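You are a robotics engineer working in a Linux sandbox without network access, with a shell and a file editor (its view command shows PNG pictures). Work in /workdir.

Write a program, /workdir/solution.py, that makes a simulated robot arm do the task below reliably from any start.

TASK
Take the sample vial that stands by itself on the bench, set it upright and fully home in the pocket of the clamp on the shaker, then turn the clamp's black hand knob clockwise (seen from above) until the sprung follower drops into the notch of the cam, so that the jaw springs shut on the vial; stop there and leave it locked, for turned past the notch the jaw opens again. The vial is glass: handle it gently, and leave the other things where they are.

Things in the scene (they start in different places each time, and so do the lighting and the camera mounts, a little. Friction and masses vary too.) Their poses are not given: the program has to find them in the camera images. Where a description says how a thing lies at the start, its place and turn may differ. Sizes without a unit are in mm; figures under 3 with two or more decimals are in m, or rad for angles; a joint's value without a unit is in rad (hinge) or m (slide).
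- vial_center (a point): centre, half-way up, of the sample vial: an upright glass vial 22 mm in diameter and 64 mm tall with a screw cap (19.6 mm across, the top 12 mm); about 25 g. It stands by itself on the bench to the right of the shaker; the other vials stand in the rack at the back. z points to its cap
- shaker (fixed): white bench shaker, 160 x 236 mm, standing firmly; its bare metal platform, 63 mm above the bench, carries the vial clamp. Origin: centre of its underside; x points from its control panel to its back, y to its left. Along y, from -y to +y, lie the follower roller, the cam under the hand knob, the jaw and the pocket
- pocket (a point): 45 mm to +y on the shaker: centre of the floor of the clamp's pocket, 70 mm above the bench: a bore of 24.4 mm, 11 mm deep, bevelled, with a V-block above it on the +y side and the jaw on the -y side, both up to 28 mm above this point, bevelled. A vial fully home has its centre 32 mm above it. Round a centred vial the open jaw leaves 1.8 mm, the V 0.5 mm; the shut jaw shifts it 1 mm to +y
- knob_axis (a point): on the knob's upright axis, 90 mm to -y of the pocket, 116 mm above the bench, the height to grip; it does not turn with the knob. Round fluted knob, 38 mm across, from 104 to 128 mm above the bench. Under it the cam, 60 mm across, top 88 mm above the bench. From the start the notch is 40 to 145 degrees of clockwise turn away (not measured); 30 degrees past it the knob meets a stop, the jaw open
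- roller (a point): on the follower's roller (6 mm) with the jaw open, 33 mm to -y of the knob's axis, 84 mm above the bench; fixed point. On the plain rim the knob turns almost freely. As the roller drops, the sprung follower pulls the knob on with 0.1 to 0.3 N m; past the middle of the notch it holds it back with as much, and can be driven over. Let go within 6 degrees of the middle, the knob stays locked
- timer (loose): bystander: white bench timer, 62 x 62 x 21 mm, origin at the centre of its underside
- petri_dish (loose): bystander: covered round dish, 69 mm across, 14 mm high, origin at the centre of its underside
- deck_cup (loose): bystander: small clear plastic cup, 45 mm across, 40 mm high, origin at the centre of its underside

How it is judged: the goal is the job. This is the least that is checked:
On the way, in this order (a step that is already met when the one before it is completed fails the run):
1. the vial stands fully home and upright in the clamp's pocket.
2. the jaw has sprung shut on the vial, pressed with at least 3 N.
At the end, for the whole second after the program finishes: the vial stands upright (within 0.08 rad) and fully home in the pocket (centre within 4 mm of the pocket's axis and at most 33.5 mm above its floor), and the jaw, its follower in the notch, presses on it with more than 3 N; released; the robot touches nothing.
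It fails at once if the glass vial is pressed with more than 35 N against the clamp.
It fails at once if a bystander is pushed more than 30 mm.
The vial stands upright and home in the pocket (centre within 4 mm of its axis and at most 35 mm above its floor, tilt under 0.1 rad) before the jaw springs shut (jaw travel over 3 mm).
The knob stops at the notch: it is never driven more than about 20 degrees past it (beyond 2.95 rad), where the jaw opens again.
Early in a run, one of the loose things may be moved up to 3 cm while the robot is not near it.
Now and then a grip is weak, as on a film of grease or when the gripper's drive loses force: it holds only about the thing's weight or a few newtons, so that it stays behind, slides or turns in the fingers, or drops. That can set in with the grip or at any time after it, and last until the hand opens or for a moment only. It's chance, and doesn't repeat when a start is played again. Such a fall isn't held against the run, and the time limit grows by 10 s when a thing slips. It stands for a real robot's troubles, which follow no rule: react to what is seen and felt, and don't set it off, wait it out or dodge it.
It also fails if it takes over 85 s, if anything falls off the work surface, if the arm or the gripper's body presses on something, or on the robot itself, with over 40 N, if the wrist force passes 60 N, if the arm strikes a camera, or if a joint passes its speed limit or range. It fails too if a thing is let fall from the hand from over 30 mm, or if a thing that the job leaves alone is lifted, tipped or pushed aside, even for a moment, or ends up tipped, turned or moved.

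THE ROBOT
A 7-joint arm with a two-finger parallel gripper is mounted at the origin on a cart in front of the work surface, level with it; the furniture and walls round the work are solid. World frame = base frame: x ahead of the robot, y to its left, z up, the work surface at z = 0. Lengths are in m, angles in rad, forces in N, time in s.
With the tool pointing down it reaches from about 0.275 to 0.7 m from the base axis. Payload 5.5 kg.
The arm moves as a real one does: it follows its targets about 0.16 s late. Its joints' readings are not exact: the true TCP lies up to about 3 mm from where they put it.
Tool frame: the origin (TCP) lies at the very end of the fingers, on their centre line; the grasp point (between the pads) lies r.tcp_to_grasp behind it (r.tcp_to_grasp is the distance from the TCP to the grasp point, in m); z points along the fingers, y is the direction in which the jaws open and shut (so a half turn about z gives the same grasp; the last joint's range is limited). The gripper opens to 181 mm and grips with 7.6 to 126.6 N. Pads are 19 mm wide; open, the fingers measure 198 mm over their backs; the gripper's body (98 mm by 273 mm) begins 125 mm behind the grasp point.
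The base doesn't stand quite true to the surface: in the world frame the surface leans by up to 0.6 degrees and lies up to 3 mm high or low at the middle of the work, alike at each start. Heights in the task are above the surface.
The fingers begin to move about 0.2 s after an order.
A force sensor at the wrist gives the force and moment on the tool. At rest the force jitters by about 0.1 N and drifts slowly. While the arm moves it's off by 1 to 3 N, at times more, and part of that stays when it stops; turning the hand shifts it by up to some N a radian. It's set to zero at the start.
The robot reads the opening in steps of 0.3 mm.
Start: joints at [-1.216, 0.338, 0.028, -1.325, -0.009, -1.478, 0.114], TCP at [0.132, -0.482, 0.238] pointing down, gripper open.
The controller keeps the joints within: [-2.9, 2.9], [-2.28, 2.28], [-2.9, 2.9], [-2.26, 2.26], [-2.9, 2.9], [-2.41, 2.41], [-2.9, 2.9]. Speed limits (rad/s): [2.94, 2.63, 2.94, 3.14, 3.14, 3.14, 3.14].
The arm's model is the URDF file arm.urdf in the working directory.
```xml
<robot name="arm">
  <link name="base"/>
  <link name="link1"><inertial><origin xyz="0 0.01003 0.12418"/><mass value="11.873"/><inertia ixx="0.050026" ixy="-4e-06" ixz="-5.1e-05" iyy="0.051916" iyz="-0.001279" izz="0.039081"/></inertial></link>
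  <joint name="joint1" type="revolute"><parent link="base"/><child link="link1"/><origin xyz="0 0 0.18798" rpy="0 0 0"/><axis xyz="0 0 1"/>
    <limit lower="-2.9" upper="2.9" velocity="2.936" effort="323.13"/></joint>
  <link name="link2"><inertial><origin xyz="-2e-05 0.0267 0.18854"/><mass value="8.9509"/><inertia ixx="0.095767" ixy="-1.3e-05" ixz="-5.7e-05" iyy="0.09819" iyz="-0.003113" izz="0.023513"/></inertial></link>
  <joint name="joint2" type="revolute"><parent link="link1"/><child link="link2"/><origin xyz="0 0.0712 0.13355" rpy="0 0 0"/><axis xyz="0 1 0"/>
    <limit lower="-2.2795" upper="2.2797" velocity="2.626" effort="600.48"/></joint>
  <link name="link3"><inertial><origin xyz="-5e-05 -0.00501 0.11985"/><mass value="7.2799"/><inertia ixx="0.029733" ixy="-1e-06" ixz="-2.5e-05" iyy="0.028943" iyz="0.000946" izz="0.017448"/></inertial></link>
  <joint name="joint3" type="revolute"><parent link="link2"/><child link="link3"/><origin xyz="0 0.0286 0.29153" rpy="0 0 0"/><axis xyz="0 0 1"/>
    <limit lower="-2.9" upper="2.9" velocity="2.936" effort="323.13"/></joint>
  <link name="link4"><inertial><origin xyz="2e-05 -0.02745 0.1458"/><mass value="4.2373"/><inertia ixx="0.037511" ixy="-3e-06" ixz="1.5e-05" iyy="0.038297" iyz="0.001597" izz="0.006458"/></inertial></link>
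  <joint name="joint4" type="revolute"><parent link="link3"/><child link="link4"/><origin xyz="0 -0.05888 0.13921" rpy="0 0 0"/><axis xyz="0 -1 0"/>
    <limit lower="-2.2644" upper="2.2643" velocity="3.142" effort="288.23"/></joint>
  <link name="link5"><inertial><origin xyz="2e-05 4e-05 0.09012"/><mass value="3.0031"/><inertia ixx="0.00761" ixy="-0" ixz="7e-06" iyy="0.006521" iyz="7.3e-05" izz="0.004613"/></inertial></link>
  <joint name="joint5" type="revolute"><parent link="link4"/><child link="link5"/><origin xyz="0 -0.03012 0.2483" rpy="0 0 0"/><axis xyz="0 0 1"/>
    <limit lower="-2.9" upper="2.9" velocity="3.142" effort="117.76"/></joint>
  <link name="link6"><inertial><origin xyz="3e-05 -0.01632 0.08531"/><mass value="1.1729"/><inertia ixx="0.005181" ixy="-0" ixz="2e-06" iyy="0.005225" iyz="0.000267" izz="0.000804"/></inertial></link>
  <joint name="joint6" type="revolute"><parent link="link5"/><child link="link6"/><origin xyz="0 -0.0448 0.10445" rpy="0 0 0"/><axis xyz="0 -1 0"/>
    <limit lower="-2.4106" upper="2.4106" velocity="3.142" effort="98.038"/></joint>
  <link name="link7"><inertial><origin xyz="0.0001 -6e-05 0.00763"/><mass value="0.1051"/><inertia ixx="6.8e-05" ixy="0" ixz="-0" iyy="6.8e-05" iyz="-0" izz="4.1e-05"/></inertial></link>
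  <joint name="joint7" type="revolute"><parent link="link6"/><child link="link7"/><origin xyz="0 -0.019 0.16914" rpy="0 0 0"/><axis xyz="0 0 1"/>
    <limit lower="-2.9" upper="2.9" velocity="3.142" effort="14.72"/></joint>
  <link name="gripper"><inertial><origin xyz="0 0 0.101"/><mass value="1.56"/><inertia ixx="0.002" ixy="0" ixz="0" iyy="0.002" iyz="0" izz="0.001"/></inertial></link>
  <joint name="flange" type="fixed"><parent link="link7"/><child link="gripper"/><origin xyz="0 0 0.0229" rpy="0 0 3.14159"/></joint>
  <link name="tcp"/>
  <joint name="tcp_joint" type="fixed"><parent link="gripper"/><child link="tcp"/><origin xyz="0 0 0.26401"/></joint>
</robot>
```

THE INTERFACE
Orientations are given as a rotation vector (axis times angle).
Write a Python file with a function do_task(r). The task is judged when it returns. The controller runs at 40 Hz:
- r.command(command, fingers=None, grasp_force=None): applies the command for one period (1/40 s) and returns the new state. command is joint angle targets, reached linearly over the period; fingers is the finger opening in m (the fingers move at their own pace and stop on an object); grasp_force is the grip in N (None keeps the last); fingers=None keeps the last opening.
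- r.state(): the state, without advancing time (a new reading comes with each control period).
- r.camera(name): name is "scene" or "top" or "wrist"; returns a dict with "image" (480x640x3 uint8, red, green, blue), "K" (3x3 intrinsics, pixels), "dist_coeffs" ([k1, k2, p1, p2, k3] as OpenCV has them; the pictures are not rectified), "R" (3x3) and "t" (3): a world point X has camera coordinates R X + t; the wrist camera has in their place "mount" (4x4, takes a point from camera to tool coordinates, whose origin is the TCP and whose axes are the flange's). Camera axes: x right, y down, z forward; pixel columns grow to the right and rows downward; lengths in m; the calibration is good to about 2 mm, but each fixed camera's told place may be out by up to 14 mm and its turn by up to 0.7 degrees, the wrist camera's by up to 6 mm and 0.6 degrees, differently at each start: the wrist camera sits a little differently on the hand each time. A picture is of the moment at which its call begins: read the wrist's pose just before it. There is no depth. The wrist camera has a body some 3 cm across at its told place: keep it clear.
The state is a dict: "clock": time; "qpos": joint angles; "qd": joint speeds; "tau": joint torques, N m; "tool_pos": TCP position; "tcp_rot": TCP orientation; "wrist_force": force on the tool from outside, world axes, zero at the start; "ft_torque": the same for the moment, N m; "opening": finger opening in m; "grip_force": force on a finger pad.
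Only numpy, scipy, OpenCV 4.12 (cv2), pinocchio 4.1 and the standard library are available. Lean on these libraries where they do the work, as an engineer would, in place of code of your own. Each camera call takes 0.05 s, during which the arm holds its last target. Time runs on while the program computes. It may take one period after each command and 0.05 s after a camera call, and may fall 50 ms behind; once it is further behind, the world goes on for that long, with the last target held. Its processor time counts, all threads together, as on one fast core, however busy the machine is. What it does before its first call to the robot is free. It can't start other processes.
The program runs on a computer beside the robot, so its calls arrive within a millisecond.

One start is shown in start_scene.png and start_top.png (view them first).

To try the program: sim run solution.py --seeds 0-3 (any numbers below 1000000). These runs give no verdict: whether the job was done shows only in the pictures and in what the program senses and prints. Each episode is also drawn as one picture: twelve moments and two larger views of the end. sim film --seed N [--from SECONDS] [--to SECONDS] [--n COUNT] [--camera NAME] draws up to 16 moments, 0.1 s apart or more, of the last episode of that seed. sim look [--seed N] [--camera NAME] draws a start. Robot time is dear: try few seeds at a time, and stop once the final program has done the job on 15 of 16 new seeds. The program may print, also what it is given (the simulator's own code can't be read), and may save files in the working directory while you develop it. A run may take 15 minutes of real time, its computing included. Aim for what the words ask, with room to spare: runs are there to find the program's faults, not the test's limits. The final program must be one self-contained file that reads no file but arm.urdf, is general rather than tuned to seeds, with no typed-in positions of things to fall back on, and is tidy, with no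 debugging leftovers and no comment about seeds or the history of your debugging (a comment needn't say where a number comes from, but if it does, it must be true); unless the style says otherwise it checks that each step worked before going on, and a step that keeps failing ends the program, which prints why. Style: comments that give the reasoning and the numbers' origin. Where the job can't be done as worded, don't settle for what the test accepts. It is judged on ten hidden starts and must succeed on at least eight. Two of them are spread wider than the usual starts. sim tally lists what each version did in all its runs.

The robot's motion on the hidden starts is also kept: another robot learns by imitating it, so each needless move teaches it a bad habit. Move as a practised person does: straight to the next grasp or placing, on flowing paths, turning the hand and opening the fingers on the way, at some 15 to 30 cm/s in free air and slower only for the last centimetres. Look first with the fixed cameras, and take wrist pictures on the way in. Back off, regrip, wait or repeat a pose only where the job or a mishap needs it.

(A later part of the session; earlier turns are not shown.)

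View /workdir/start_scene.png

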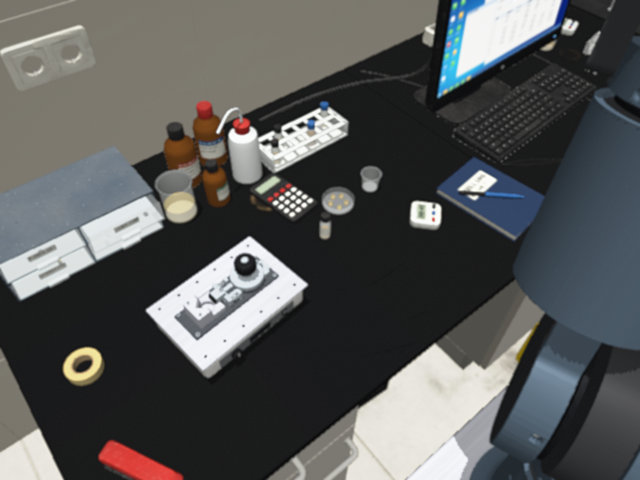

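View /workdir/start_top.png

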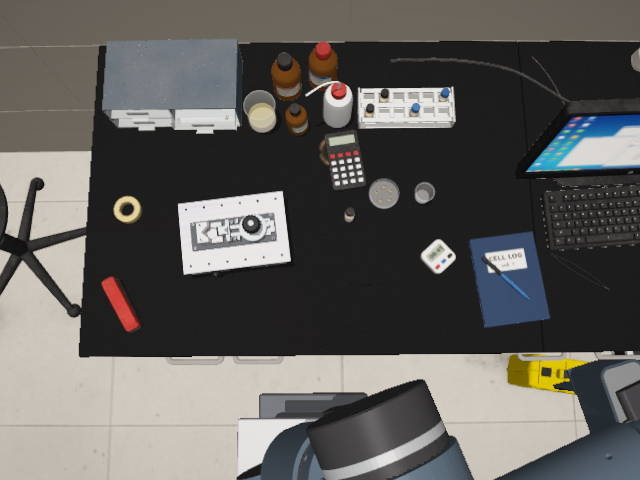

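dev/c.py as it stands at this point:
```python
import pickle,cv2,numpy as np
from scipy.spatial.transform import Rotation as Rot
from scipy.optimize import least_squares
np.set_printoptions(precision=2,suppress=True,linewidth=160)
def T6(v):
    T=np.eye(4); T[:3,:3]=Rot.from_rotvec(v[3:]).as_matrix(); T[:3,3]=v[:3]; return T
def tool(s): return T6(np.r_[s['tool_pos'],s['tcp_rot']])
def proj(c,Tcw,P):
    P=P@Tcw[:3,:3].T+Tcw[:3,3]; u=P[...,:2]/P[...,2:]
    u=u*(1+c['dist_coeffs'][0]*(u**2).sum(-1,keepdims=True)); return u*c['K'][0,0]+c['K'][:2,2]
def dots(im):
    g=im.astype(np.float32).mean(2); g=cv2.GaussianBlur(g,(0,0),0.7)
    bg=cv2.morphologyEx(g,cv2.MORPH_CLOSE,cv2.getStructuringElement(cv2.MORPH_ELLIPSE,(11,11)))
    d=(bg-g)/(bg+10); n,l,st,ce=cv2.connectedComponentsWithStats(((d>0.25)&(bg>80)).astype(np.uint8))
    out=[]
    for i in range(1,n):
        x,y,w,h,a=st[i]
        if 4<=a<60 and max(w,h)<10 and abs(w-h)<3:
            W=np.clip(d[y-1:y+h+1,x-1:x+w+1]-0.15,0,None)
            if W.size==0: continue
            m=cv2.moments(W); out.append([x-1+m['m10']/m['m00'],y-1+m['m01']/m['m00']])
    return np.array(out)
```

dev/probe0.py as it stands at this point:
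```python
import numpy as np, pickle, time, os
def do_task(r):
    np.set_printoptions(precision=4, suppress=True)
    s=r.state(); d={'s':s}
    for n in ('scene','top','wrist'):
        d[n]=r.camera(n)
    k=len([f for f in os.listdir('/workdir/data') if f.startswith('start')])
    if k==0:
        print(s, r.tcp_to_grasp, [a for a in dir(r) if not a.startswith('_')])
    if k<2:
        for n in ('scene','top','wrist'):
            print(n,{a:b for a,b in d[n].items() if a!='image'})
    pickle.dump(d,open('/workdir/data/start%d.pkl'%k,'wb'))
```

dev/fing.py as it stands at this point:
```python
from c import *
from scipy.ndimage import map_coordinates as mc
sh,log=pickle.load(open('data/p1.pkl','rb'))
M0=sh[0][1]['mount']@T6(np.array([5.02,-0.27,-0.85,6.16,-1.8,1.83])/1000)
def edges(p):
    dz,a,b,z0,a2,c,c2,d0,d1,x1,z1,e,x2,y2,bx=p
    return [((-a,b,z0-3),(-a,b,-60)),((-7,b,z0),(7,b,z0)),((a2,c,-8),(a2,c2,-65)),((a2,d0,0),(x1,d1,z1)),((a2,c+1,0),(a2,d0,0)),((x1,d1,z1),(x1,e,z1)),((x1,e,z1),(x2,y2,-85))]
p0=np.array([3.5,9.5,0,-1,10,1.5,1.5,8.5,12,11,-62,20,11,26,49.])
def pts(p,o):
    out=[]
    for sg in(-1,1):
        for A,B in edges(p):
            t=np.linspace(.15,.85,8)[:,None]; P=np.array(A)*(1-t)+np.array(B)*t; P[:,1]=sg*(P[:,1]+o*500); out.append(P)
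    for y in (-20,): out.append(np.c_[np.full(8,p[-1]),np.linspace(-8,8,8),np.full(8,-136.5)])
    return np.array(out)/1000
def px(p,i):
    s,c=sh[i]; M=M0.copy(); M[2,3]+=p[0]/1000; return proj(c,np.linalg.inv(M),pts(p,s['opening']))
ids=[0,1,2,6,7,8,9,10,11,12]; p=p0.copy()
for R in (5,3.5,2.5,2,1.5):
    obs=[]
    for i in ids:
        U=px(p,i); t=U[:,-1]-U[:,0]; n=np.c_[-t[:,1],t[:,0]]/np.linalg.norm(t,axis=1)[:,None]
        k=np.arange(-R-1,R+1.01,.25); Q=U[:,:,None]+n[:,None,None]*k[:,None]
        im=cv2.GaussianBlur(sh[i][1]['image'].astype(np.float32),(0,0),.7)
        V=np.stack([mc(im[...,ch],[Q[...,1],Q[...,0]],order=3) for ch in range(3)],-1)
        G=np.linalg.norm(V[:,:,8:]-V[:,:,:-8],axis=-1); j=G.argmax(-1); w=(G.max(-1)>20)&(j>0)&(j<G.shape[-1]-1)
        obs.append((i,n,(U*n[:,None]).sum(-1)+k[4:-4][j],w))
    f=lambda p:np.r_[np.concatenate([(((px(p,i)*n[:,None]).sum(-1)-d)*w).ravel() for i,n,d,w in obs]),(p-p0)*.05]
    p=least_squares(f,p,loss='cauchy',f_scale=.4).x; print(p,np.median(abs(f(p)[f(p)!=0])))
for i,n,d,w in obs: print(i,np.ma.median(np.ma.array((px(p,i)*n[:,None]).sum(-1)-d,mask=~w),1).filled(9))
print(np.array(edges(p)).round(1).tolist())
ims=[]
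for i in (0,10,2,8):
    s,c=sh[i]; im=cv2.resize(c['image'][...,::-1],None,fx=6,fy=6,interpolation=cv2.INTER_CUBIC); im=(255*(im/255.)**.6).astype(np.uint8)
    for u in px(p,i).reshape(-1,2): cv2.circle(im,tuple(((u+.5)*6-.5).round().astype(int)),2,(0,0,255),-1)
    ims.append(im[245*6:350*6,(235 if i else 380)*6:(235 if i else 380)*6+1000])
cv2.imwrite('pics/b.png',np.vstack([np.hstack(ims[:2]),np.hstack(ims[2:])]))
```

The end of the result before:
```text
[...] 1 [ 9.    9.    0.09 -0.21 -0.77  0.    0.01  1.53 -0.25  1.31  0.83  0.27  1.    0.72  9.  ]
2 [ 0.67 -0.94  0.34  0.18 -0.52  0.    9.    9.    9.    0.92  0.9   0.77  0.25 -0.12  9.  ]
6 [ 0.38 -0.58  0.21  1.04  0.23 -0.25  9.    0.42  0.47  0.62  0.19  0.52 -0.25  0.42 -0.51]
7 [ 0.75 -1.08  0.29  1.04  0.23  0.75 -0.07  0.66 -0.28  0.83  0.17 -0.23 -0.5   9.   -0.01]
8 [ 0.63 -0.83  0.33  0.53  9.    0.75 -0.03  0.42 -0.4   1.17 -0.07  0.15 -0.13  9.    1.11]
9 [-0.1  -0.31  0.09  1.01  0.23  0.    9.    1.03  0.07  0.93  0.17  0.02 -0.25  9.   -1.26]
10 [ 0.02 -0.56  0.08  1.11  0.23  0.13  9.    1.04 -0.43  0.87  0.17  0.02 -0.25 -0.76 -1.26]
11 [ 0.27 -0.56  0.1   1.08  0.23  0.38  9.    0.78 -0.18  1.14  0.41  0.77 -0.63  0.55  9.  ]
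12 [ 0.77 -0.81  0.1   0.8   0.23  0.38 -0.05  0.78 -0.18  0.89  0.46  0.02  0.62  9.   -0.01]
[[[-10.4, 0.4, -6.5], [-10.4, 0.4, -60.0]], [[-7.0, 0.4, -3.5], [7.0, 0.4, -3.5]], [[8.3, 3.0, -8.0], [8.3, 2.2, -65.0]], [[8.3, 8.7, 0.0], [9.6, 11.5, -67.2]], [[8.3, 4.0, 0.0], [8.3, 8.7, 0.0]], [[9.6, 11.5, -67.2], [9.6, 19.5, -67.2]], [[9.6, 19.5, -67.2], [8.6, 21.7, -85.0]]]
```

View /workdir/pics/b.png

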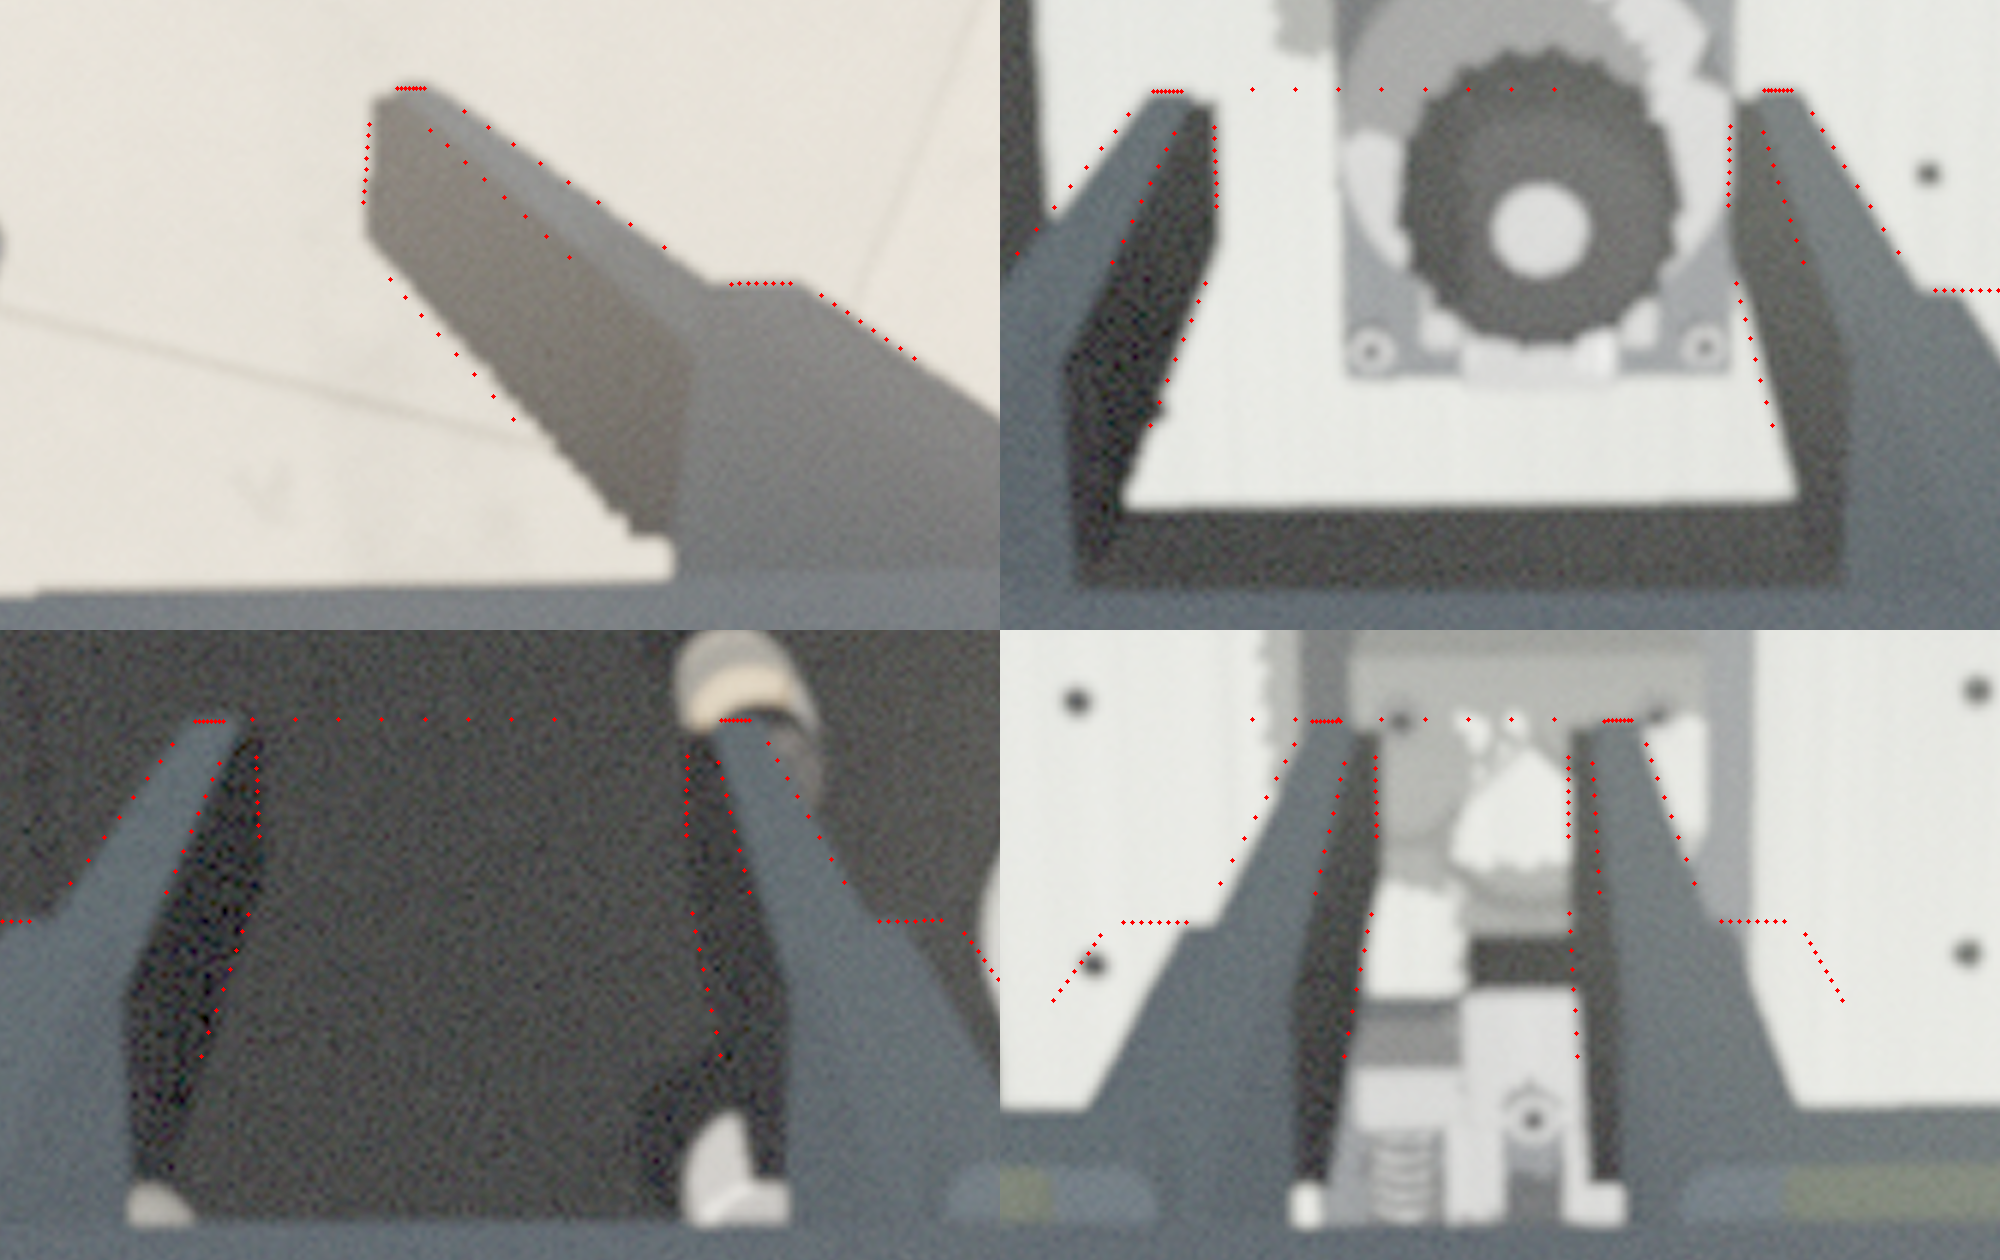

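```bash
cd /workdir; python - <<'E'
s=open('dev/fing.py').read()
s=s.replace(",((x1,d1,z1),(x1,e,z1)),((x1,e,z1),(x2,y2,-85))]",",((x2,12,e),(x2,15,e))]").replace("11,-62,20,11,26,49.","9.5,-66,-66,9.5,26,49.")
s=s.replace("    for y in (-20,):","    for y in ():")
s=s.replace("im=cv2.GaussianBlur(sh[i][1]['image'].astype(np.float32),(0,0),.7)","im=cv2.GaussianBlur((sh[i][1]['image'].astype(np.float32)/255)**GAM,(0,0),.7)").replace("G.max(-1)>20","G.max(-1)>(.012 if GAM>2 else .03)")
s=s.replace("from c import *","from c import *\nimport sys; GAM=float(sys.argv[1])").replace("(5,3.5,2.5,2,1.5)","(4,3,2,2,1.5,1.5)").replace("p0=np.array([3.5","p0=np.array([1.5")
open('dev/fing.py','w').write(s)
E
python dev/fing.py 1.6;python dev/fing.py 2.2
```

```text
[  1.29   8.94   0.27  -1.85   8.88   2.51   2.23   8.58  12.14   8.62 -66.33 -65.67   9.66  26.    49.  ] 0.42096662490240533
[  0.58   8.81   0.2   -2.95   8.69   2.76   2.2    8.69  12.02   8.76 -66.27 -65.86   9.47  26.    49.  ] 0.40487531825669976
[  0.43   8.92   0.26  -2.8    8.65   2.8    2.25   8.72  11.89   8.85 -66.34 -65.9    9.44  26.    49.  ] 0.40194206597624316
[  0.13   8.9    0.22  -3.37   8.56   2.94   2.25   8.78  11.93   8.83 -66.36 -65.92   9.33  26.    49.  ] 0.34685442201532624
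[ -0.11   8.86   0.29  -3.23   8.49   3.11   2.16   8.75  11.99   8.86 -66.38 -65.96   9.26  26.    49.  ] 0.32747488697054905
[ -0.07   8.81   0.26  -3.44   8.49   3.07   2.18   8.71  12.03   8.9  -66.35 -65.96   9.28  26.    49.  ] 0.2835753208227345
0 [ 9.   -1.08 -0.01 -0.1  -0.38 -0.11  0.23 -0.31  1.01  0.6   0.75  0.49]
1 [ 9.    9.    0.23  0.03 -0.38  0.26 -0.27 -0.19  1.01  0.99  0.25  0.86]
2 [ 9.   -0.99  0.23  0.51 -0.25  0.01  9.    9.    1.02  0.72  1.    0.36]
6 [ 0.96 -0.72  0.23  0.97  0.25  0.01  0.3   0.58  0.78  0.27  0.5  -0.39]
7 [ 1.21 -1.1   0.37  0.97  0.25  0.51  0.55 -0.17  0.9  -0.01 -0.25 -0.51]
8 [ 0.71 -0.97  0.36  0.1  -0.5   0.76  0.18 -0.55  0.77 -0.24  0.    0.11]
9 [ 0.98 -0.5   0.24  0.74  0.25  0.14  0.41 -0.02  1.02  0.11  0.    0.11]
10 [ 0.98 -0.5   0.23  0.99  0.25  0.14  0.41 -0.27  0.78  0.13  0.    0.11]
11 [ 1.23 -0.75  0.12  1.02  0.25  0.01  0.03 -0.27  1.03  0.36  1.25 -0.26]
12 [ 9.   -1.    0.12  0.76  0.25  0.01  0.03 -0.27  1.02  0.51  0.13  0.74]
[[[-8.8, 0.3, -6.4], [-8.8, 0.3, -60.0]], [[-7.0, 0.3, -3.4], [7.0, 0.3, -3.4]], [[8.5, 3.1, -8.0], [8.5, 2.2, -65.0]], [[8.5, 8.7, 0.0], [8.9, 12.0, -66.3]], [[8.5, 4.1, 0.0], [8.5, 8.7, 0.0]], [[9.3, 12.0, -66.0], [9.3, 15.0, -66.0]]]
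[  1.31   8.83   0.17  -2.09   8.95   2.66   2.24   8.58  12.45   8.18 -65.95 -65.78   9.73  26.    49.  ] 0.40293826536054667
[  0.47   8.8    0.13  -3.06   8.77   2.85   2.24   8.68  12.29   8.34 -66.11 -65.89   9.45  26.    49.  ] 0.3384671930313061
[  0.22   8.83   0.14  -3.27   8.67   2.97   2.34   8.7   12.27   8.41 -66.24 -65.92   9.39  26.    49.  ] 0.3069449989604891
[ -0.08   8.79   0.12  -3.64   8.59   3.07   2.34   8.74  12.21   8.42 -66.31 -65.98   9.3   26.    49.  ] 0.2798516968938429
[ -0.1    8.86   0.16  -3.52   8.58   3.14   2.25   8.74  12.3    8.45 -66.26 -65.98   9.3   26.    49.  ] 0.2681584434399156
[ -0.05   8.84   0.18  -3.45   8.59   3.11   2.25   8.76  12.25   8.48 -66.35 -65.98   9.32  26.    49.  ] 0.2505203496576769
0 [ 9.    9.   -0.    0.02 -0.13  0.01  0.21 -0.36  0.99  0.73  0.75  0.49]
1 [ 9.    9.    0.25  0.02 -0.    0.38 -0.03  0.01  1.    0.98  0.25  0.74]
2 [9.   9.   0.24 0.76 0.12 0.26 9.   9.   1.02 0.39 1.25 0.24]
6 [ 1.03 -0.77  0.23  1.02  0.25  0.01  0.22  0.77  0.77  0.22  0.5  -0.26]
7 [ 1.28 -1.02  0.37  1.02  0.12  0.51  0.47 -0.23  0.9  -0.13 -0.25 -0.26]
8 [ 1.03 -1.02  0.24  0.53 -0.38  0.51  0.1  -0.23  0.77 -0.2   0.    0.12]
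9 [ 1.03 -0.77  0.23  0.77  0.25  0.26  0.34  0.02  0.64  0.23  0.25  0.24]
10 [ 1.03 -0.77  0.24  0.88  0.25  0.26  0.22 -0.23  0.77  0.24  0.25  0.24]
11 [ 1.28 -1.02  0.12  0.77  0.25  0.01 -0.03 -0.23  1.02  0.5   1.25 -0.13]
12 [ 9.   -1.02  0.12  0.75  0.25  0.01 -0.03 -0.23  1.01  0.51  0.25  0.49]
[[[-8.8, 0.2, -6.4], [-8.8, 0.2, -60.0]], [[-7.0, 0.2, -3.4], [7.0, 0.2, -3.4]], [[8.6, 3.1, -8.0], [8.6, 2.3, -65.0]], [[8.6, 8.8, 0.0], [8.5, 12.3, -66.3]], [[8.6, 4.1, 0.0], [8.6, 8.8, 0.0]], [[9.3, 12.0, -66.0], [9.3, 15.0, -66.0]]]
```

```bash
cd /workdir; python - <<'E'
s=open('dev/fing.py').read()
s=s.replace("((-a,b,z0-3),(-a,b,-60))","((-a,y2,z0-3),(-a,y2,-60))").replace("9.5,26,49.","9.5,0,0").replace("M[2,3]+=p[0]/1000;","M[2,3]+=p[0]/1000; M[1,3]+=p[-1]/1000;").replace("(4,3,2,2,1.5,1.5)","(4,3,2.5,2.5,2,2,2)").replace("f_scale=.4","f_scale=.6")
open('dev/fing.py','w').write(s)
E
python dev/fing.py 2.2
```

View /workdir/pics/b.png

```text
[   1.54    8.96   -0.14   -2.12    9.04    2.89    2.69    8.48   14.48    9.31 -125.83  -65.9     9.87   -0.13   -0.45] 0.19615213438373758
[   0.58    8.98   -0.14   -2.96    8.8     3.      2.8     8.76   15.68    9.73 -172.5   -65.76    9.42   -0.14   -0.46] 0.23940212509171488
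[   0.68    8.92   -0.14   -2.95    8.81    2.96    2.81    8.81   19.97   10.32 -291.59  -65.84    9.53   -0.14   -0.45] 0.22335835779580293
[  0.67   8.96  -0.13  -2.85   8.81   2.96   2.8   11.78  -4.61   4.04 -66.51 -65.85   9.51  -0.14  -0.45] 0.2436365732690433
[  1.13   8.95  -0.13  -2.46   8.84   2.94   2.81  11.78  -4.93   3.65 -63.66 -65.8    9.68  -0.14  -0.44] 0.2412159455159042
[  1.19   8.95  -0.14  -2.41   8.86   2.93   2.79  12.    -5.91   3.05 -63.32 -65.76   9.68  -0.14  -0.44] 0.2448601690734904
[  1.27   8.95  -0.14  -2.37   8.88   2.92   2.79  12.13  -6.24   2.22 -64.17 -65.75   9.71  -0.14  -0.44] 0.24659860446141124
0 [ 0.75  9.    0.02 -0.71 -0.01  0.01  0.13 -0.11  0.11  0.81  0.39  0.74]
1 [ 9.    9.    0.27 -0.46 -0.14  0.26  0.13  0.26 -0.01  0.56  0.14  0.74]
2 [ 9.    9.    0.01 -0.41  0.24  0.01  9.    9.    0.   -0.99  9.    0.24]
6 [-0.12  0.25  0.   -0.04  0.11  0.01 -0.    0.99 -0.24  0.3   1.26 -0.38]
7 [ 0.26 -0.25 -0.   -0.   -0.01  0.38  0.37 -0.01  0.13 -0.2   0.01 -0.51]
8 [ 0.13  0.    0.   -0.17 -0.51  0.38 -0.25 -0.26  0.   -0.72  0.26 -0.01]
9 [ 0.    0.25  0.26 -0.43 -0.01  0.13  0.25  0.25  0.   -0.21  0.26  0.24]
10 [ 0.    0.25  0.13 -0.55 -0.01  0.13  0.25 -0.    0.12 -0.5   0.26  0.12]
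11 [ 0.25 -0.    0.01 -0.8   0.11 -0.24 -0.   -0.    0.   -0.78  9.   -0.26]
12 [ 0.88 -0.   -0.12 -0.05 -0.01  0.01 -0.25 -0.    0.12  0.25  0.01  0.49]
[[[-9.0, -0.1, -5.4], [-9.0, -0.1, -60.0]], [[-7.0, -0.1, -2.4], [7.0, -0.1, -2.4]], [[8.9, 2.9, -8.0], [8.9, 2.8, -65.0]], [[8.9, 12.1, 0.0], [2.2, -6.2, -64.2]], [[8.9, 3.9, 0.0], [8.9, 12.1, 0.0]], [[9.7, 12.0, -65.7], [9.7, 15.0, -65.7]]]
```

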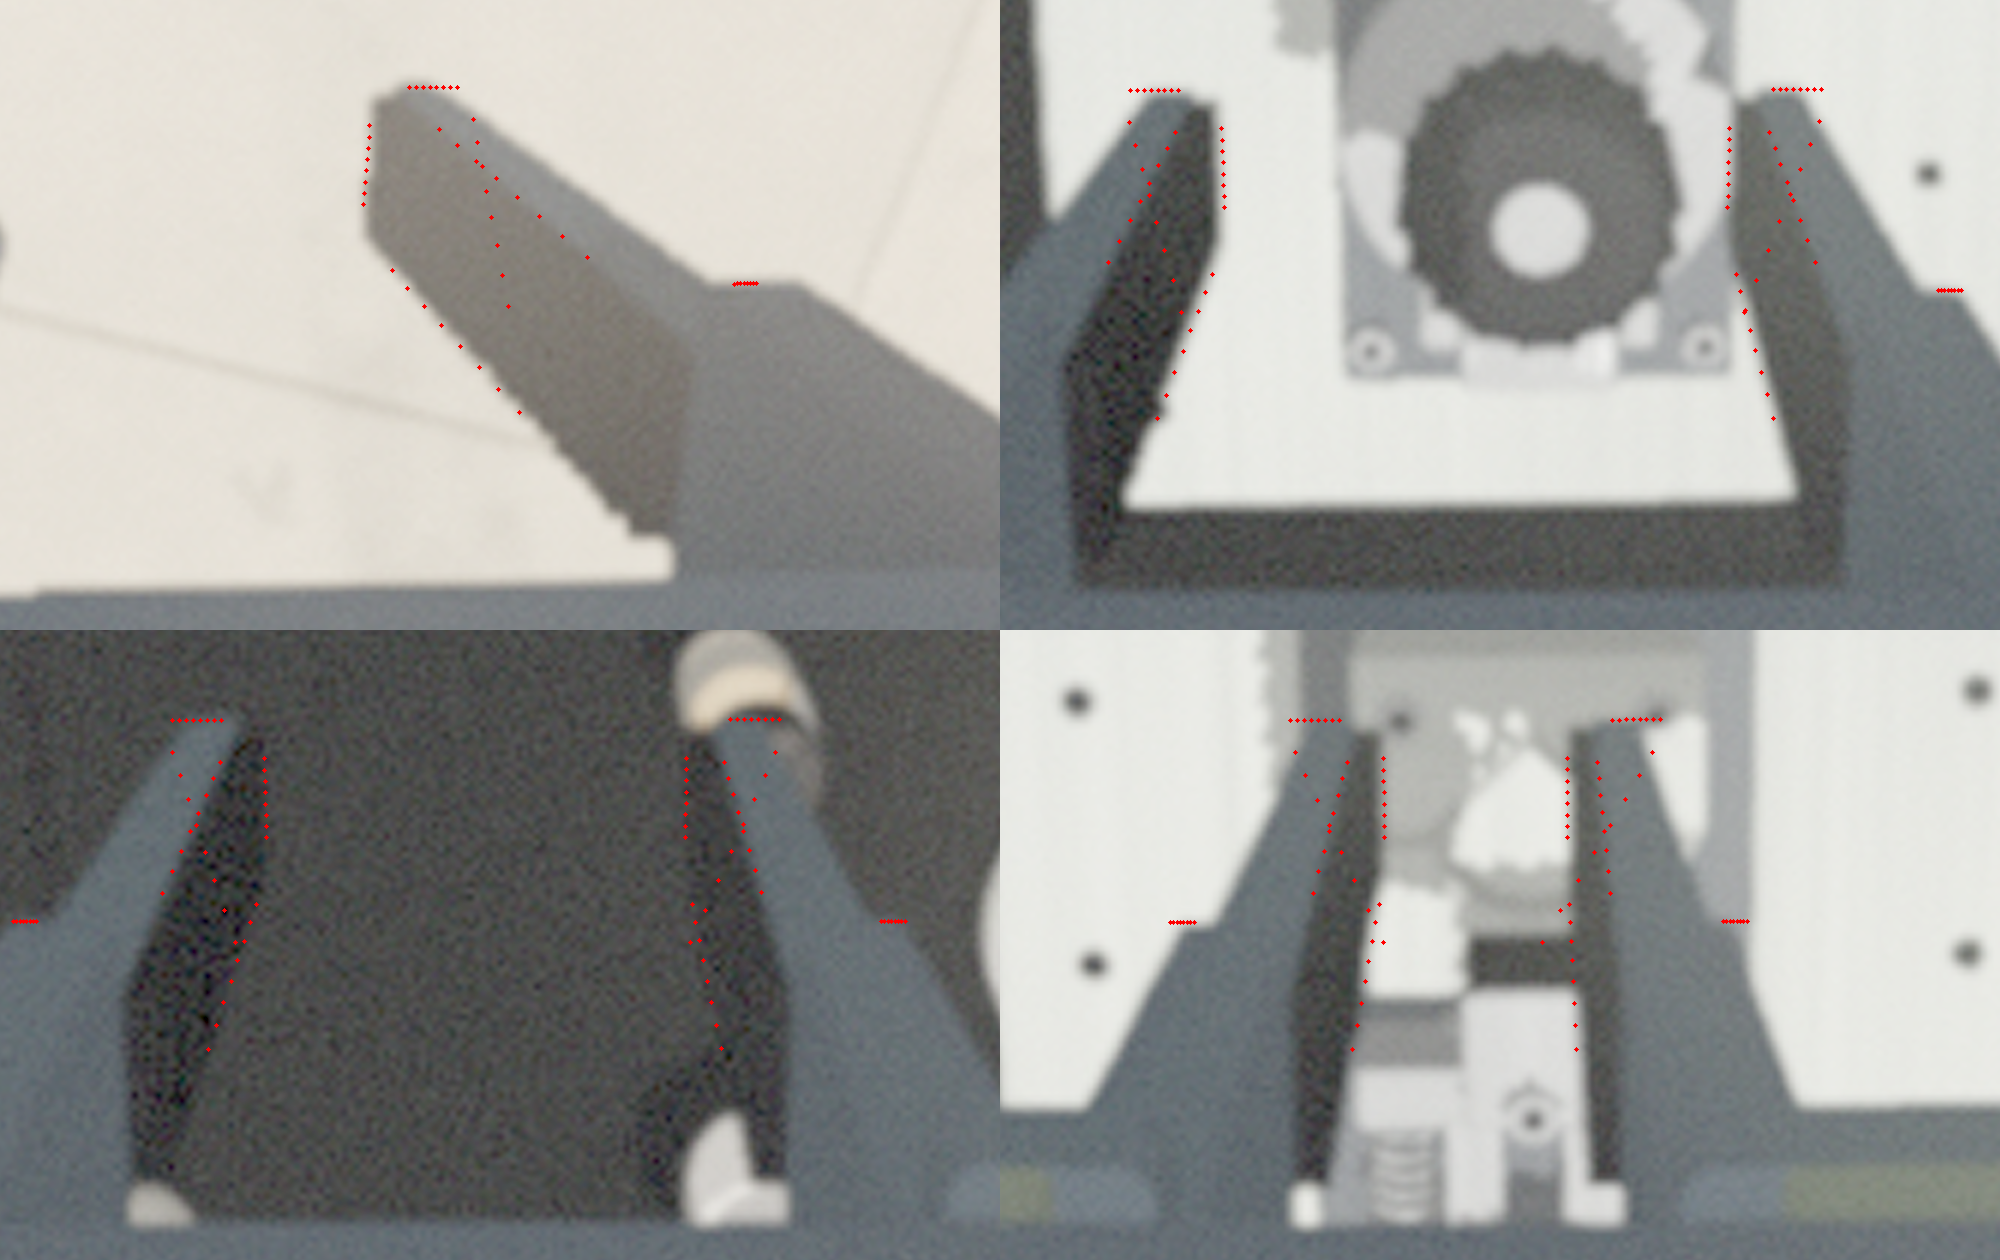

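```bash
cd /workdir; sed -i 's/((a2,d0,0),(x1,d1,z1))/((a2,d0,0),(a2,d1,-66))/' dev/fing.py; python dev/fing.py 2.2 | tail -12; python - <<'E'
import pickle
sh,log=pickle.load(open('data/p1.pkl','rb'))
print([(round(s['clock'],2),round(s['opening']*1000)) for q,s in log[86:170:4]])
E
for s in $(seq 10 25); do sim look --seed $s --camera top >/dev/null; done; python - <<'E'
import cv2,numpy as np
im=[cv2.imread(f'/workdir/pics/look_{i}.png')[70:340,100:500] for i in range(6,22)]
cv2.imwrite('/workdir/pics/a.png',np.vstack([np.hstack(im[i:i+4]) for i in range(0,16,4)]))
E
```

View /workdir/pics/a.png

```text
[  1.4    8.99  -0.15  -2.31   9.03   2.83   2.74   8.53  11.49   9.5  -66.   -65.71   9.74  -0.13  -0.46] 0.24549358662284249
0 [ 0.75  9.    0.26 -0.25 -0.13 -0.    0.01 -0.08 -0.12  0.26  0.75  0.75]
1 [ 9.    9.    0.51 -0.13 -0.    0.25  0.14  0.29 -0.24  0.52  0.25  0.75]
2 [ 9.    9.    0.02 -0.13 -0.   -0.    9.    9.    0.01  0.52  1.63  0.25]
6 [-0.23  0.27  0.01  0.25  0.25 -0.    0.01  0.95 -0.    0.03  0.88 -0.37]
7 [ 0.02 -0.11  0.01  0.25  0.25  0.37  0.26  0.07  0.25 -0.23 -0.25 -0.5 ]
8 [ 0.14  0.02  0.02  0.25 -0.38  0.37 -0.24 -0.05 -0.   -0.23  0.    0.  ]
9 [ 0.01  0.37  0.02 -0.    0.25  0.12  0.26  0.22  0.12  0.02  0.    0.13]
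10 [ 0.01  0.25  0.02  0.    0.25  0.25  0.13 -0.03  0.01  0.02  0.    0.13]
11 [ 0.14 -0.   -0.11  0.    0.25 -0.25  0.01 -0.03  0.    0.27  1.5  -0.25]
12 [ 0.89 -0.   -0.11 -0.    0.25 -0.   -0.24 -0.03  0.13  0.52  0.25  0.38]
[[[-9.0, -0.1, -5.3], [-9.0, -0.1, -60.0]], [[-7.0, -0.2, -2.3], [7.0, -0.2, -2.3]], [[9.0, 2.8, -8.0], [9.0, 2.7, -65.0]], [[9.0, 8.5, 0.0], [9.0, 11.5, -66.0]], [[9.0, 3.8, 0.0], [9.0, 8.5, 0.0]], [[9.7, 12.0, -65.7], [9.7, 15.0, -65.7]]]
[(2.23, 181), (2.38, 181), (2.48, 181), (2.58, 172), (2.67, 152), (2.77, 130), (2.88, 109), (2.98, 87), (3.08, 65), (3.17, 52), (3.27, 50), (3.38, 50), (3.48, 50), (3.58, 50), (3.67, 50), (3.77, 50), (3.88, 50), (3.98, 50), (4.08, 50), (4.17, 50), (4.28, 50)]
```

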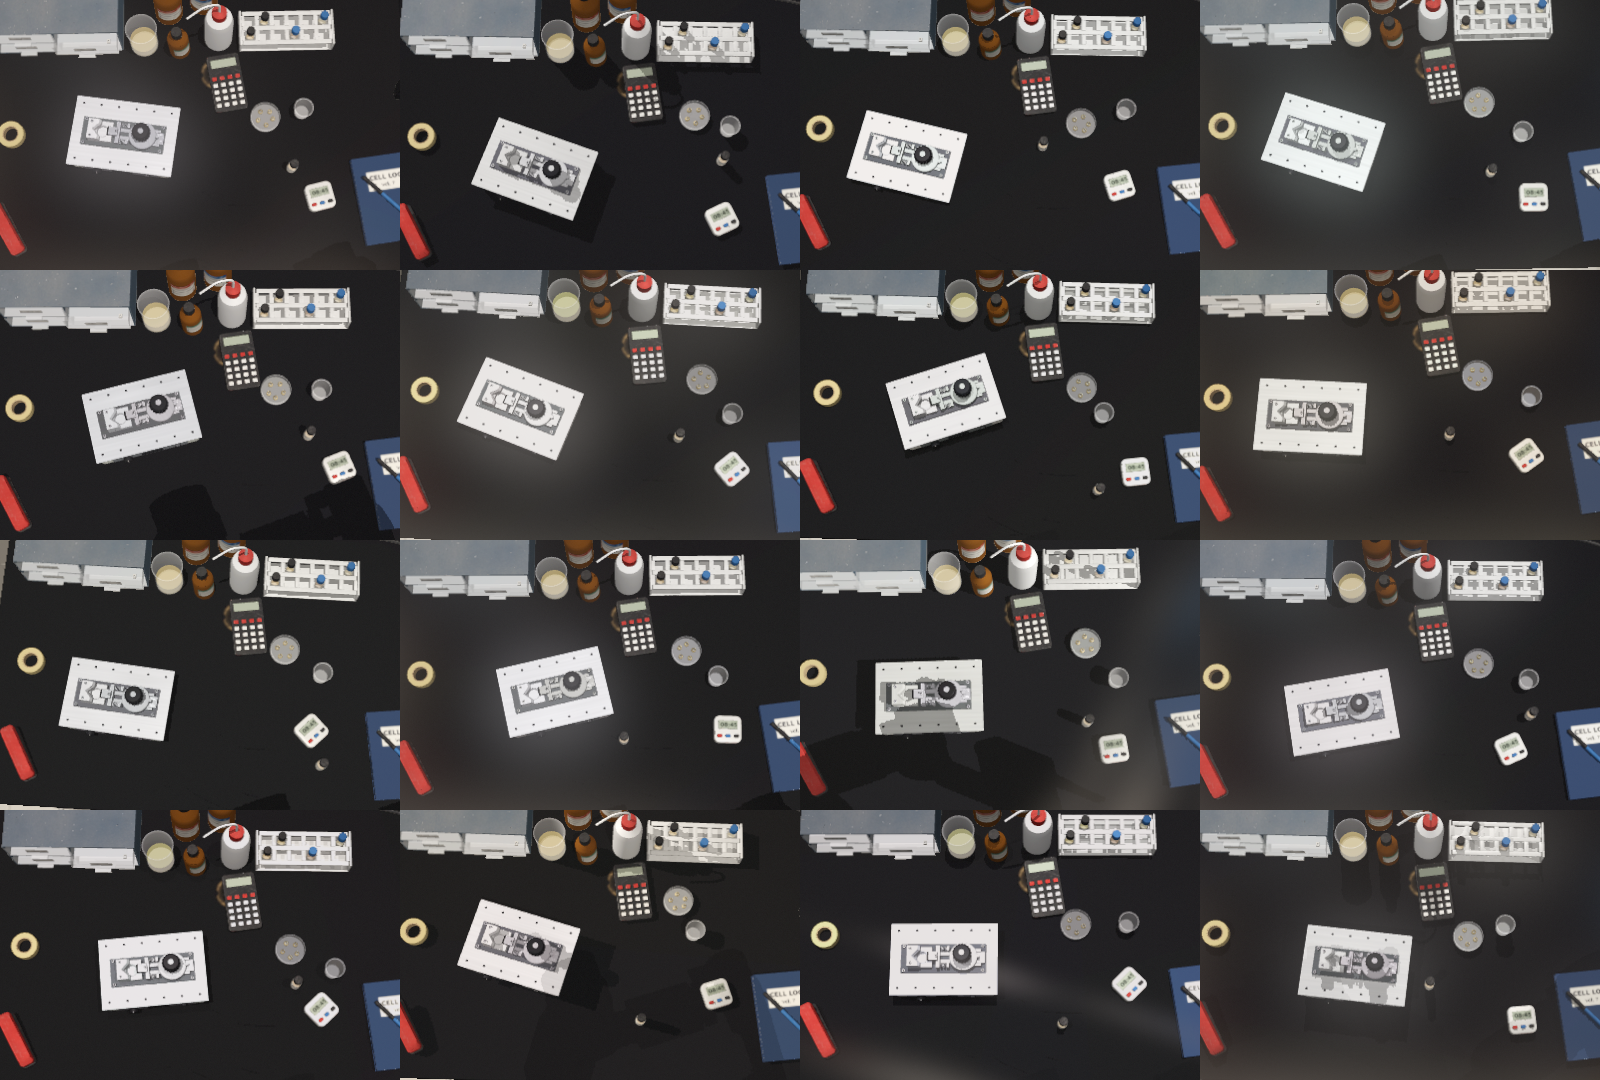

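```bash
cd /workdir; cat > dev/probe0.py <<'E'
import numpy as np, pickle, hashlib
def do_task(r):
    d={'s':r.state()}
    for n in ('scene','top','wrist'): d[n]=r.camera(n)
    k=hashlib.md5(d['top']['t'].tobytes()).hexdigest()[:5]; print(k)
    pickle.dump(d,open('/workdir/data/start_%s.pkl'%k,'wb'))
E
sim run dev/probe0.py --seeds 10-21 | grep -v -e peaks -e printed | paste - - ; python - <<'E'
import pickle,numpy as np
np.set_printoptions(precision=2,suppress=True,linewidth=160)
sh,log=pickle.load(open('data/p1.pkl','rb'))
for s,c in sh: print(round(s['clock'],2),s['tool_pos']*1000,s['wrist_force'],s['ft_torque'])
for q,s in log[180:228:2]: print(round(s['clock'],3),(q-s['qpos'])*1000,s['tool_pos']*1000,s['wrist_force'])
E
```

```text
seed 10: ran (1.45 s)	    61b15
seed 11: ran (1.45 s)	    a102c
seed 12: ran (1.45 s)	    a1254
seed 13: ran (1.45 s)	    8c1f1
seed 14: ran (1.45 s)	    9bc05
seed 15: ran (1.45 s)	    cb53d
seed 16: ran (1.45 s)	    10fad
seed 17: ran (1.45 s)	    60ec5
seed 18: ran (1.45 s)	    5073c
seed 19: ran (1.45 s)	    87fa8
seed 20: ran (1.45 s)	    cb2b1
seed 21: ran (1.45 s)	    77ff9
12 run	
0.0 [ 132.28 -481.89  238.05] [0. 0. 0.] [ 0.   -0.01  0.  ]
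2.25 [ 449.8  -250.03  230.23] [ 0.39  0.87 -0.02] [ 0.   -0.02  0.01]
4.3 [534.8  -88.16 160.25] [-0.66  1.41 -0.21] [0.01 0.   0.02]
5.55 [535.29 -88.01  90.16] [-0.42  1.35  0.31] [ 0.04 -0.01  0.02]
6.8 [534.49 -88.95 169.23] [-0.17  1.41 -0.33] [ 0.02 -0.   -0.01]
7.6 [537.69 -28.98 173.39] [-0.75  0.5  -0.54] [-0.06  0.02  0.01]
8.4 [538.52 193.95 180.75] [-0.03  1.71  0.38] [ 0.08 -0.    0.01]
9.35 [541.57 262.65 180.45] [-0.61  0.96  0.02] [ 0.01 -0.01  0.01]
10.8 [541.37 263.5  110.18] [-0.37  1.29  0.17] [ 0.02 -0.   -0.  ]
11.95 [541.48 262.73 149.97] [-0.63  0.82 -0.35] [0.02 0.01 0.02]
13.4 [568.36 177.57 149.9 ] [-0.62  1.1   0.21] [0.02 0.01 0.01]
15.15 [568.59 177.11 150.21] [-0.03  0.79  0.08] [ 0.01 -0.    0.02]
16.9 [568.62 177.13 150.33] [0.07 0.48 0.12] [ 0.   -0.01 -0.01]
4.675 [  0.18  11.79  -0.02 -37.21  -0.59  39.58   0.6 ] [539.64 -88.38 155.97] [0.26 0.86 1.33]
4.725 [  0.14  14.65  -0.02 -41.19  -0.84  47.59   0.81] [539.03 -88.27 150.84] [-0.08  1.17  1.29]
4.775 [  0.09  16.91  -0.03 -42.45  -1.11  53.28   1.06] [537.95 -88.1  144.2 ] [-0.37  1.16  0.87]
4.825 [  0.06  18.3   -0.03 -42.08  -1.01  56.09   1.3 ] [537.13 -88.11 136.8 ] [-0.51  1.71  0.13]
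4.875 [  0.03  18.63  -0.03 -40.31  -0.63  55.62   1.53] [536.79 -88.24 129.14] [-0.09  1.14  0.46]
4.925 [  0.01  17.77  -0.03 -36.82  -0.64  51.9    1.73] [536.62 -88.2  121.39] [-0.67  1.21 -0.69]
4.975 [  0.    15.65  -0.04 -31.66  -0.61  45.39   1.89] [536.37 -88.15 113.88] [-0.53  0.92  0.05]
5.025 [ -0.01  12.44  -0.04 -25.34  -0.51  36.81   2.  ] [536.02 -88.1  107.  ] [-0.35  1.1  -0.57]
5.075 [ -0.01   8.57  -0.04 -18.54  -0.39  27.17   2.06] [535.61 -88.05 101.1 ] [-0.81  1.29 -0.93]
5.125 [ -0.01   4.76  -0.04 -12.11  -0.27  17.92   2.08] [535.17 -88.    96.48] [-0.07  1.21 -0.45]
5.175 [-0.01  1.88 -0.05 -7.18 -0.16 10.73  2.08] [534.86 -87.96  93.31] [-0.65  1.19 -0.66]
5.225 [-0.02  0.36 -0.05 -4.23 -0.08  6.19  2.08] [534.81 -87.96  91.55] [-0.33  1.75 -0.48]
5.275 [-0.02 -0.07 -0.04 -2.73 -0.02  3.5   2.08] [535.03 -87.98  90.83] [-0.24  1.51 -0.27]
5.325 [-0.01 -0.07 -0.04 -2.02  0.03  1.95  2.08] [535.32 -88.01  90.61] [-0.55  1.52  0.11]
5.375 [-0.02 -0.06 -0.04 -1.61  0.04  1.06  2.08] [535.48 -88.02  90.48] [-0.44  1.43  0.04]
5.425 [-0.02 -0.06 -0.04 -1.26  0.04  0.58  1.23] [535.49 -88.02  90.37] [-0.43  1.35  0.15]
5.475 [-0.02 -0.06 -0.04 -0.94  0.04  0.31  1.09] [535.42 -88.01  90.27] [-0.56  1.34  0.22]
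5.525 [-0.01 -0.06 -0.04 -0.7   0.04  0.17  0.86] [535.33 -88.01  90.19] [-0.38  1.3   0.35]
5.625 [-0.01 -0.09 -0.04 -0.35  0.05 -0.01  0.57] [535.21 -88.    90.09] [-0.61  1.37  0.3 ]
5.675 [-0.02 -0.61 -0.04  0.55  0.06 -1.37  0.43] [535.17 -87.99  90.06] [-0.57  1.43  0.24]
5.725 [-0.01 -2.35 -0.04  3.28  0.14 -5.83  0.29] [535.16 -87.99  90.06] [-0.64  1.34  0.37]
5.775 [ -0.    -5.65  -0.04   8.59   0.29 -14.44   0.12] [535.16 -88.    90.06] [-0.72  1.41  0.32]
5.825 [  0.02 -10.53  -0.04  16.74   0.51 -27.33  -0.07] [535.1  -87.99  90.06] [0.77 1.09 0.31]
5.875 [  0.04 -16.55  -0.05  27.69   0.77 -39.02  -0.3 ] [532.67 -87.86  90.17] [-0.61  1.36 -1.34]
```

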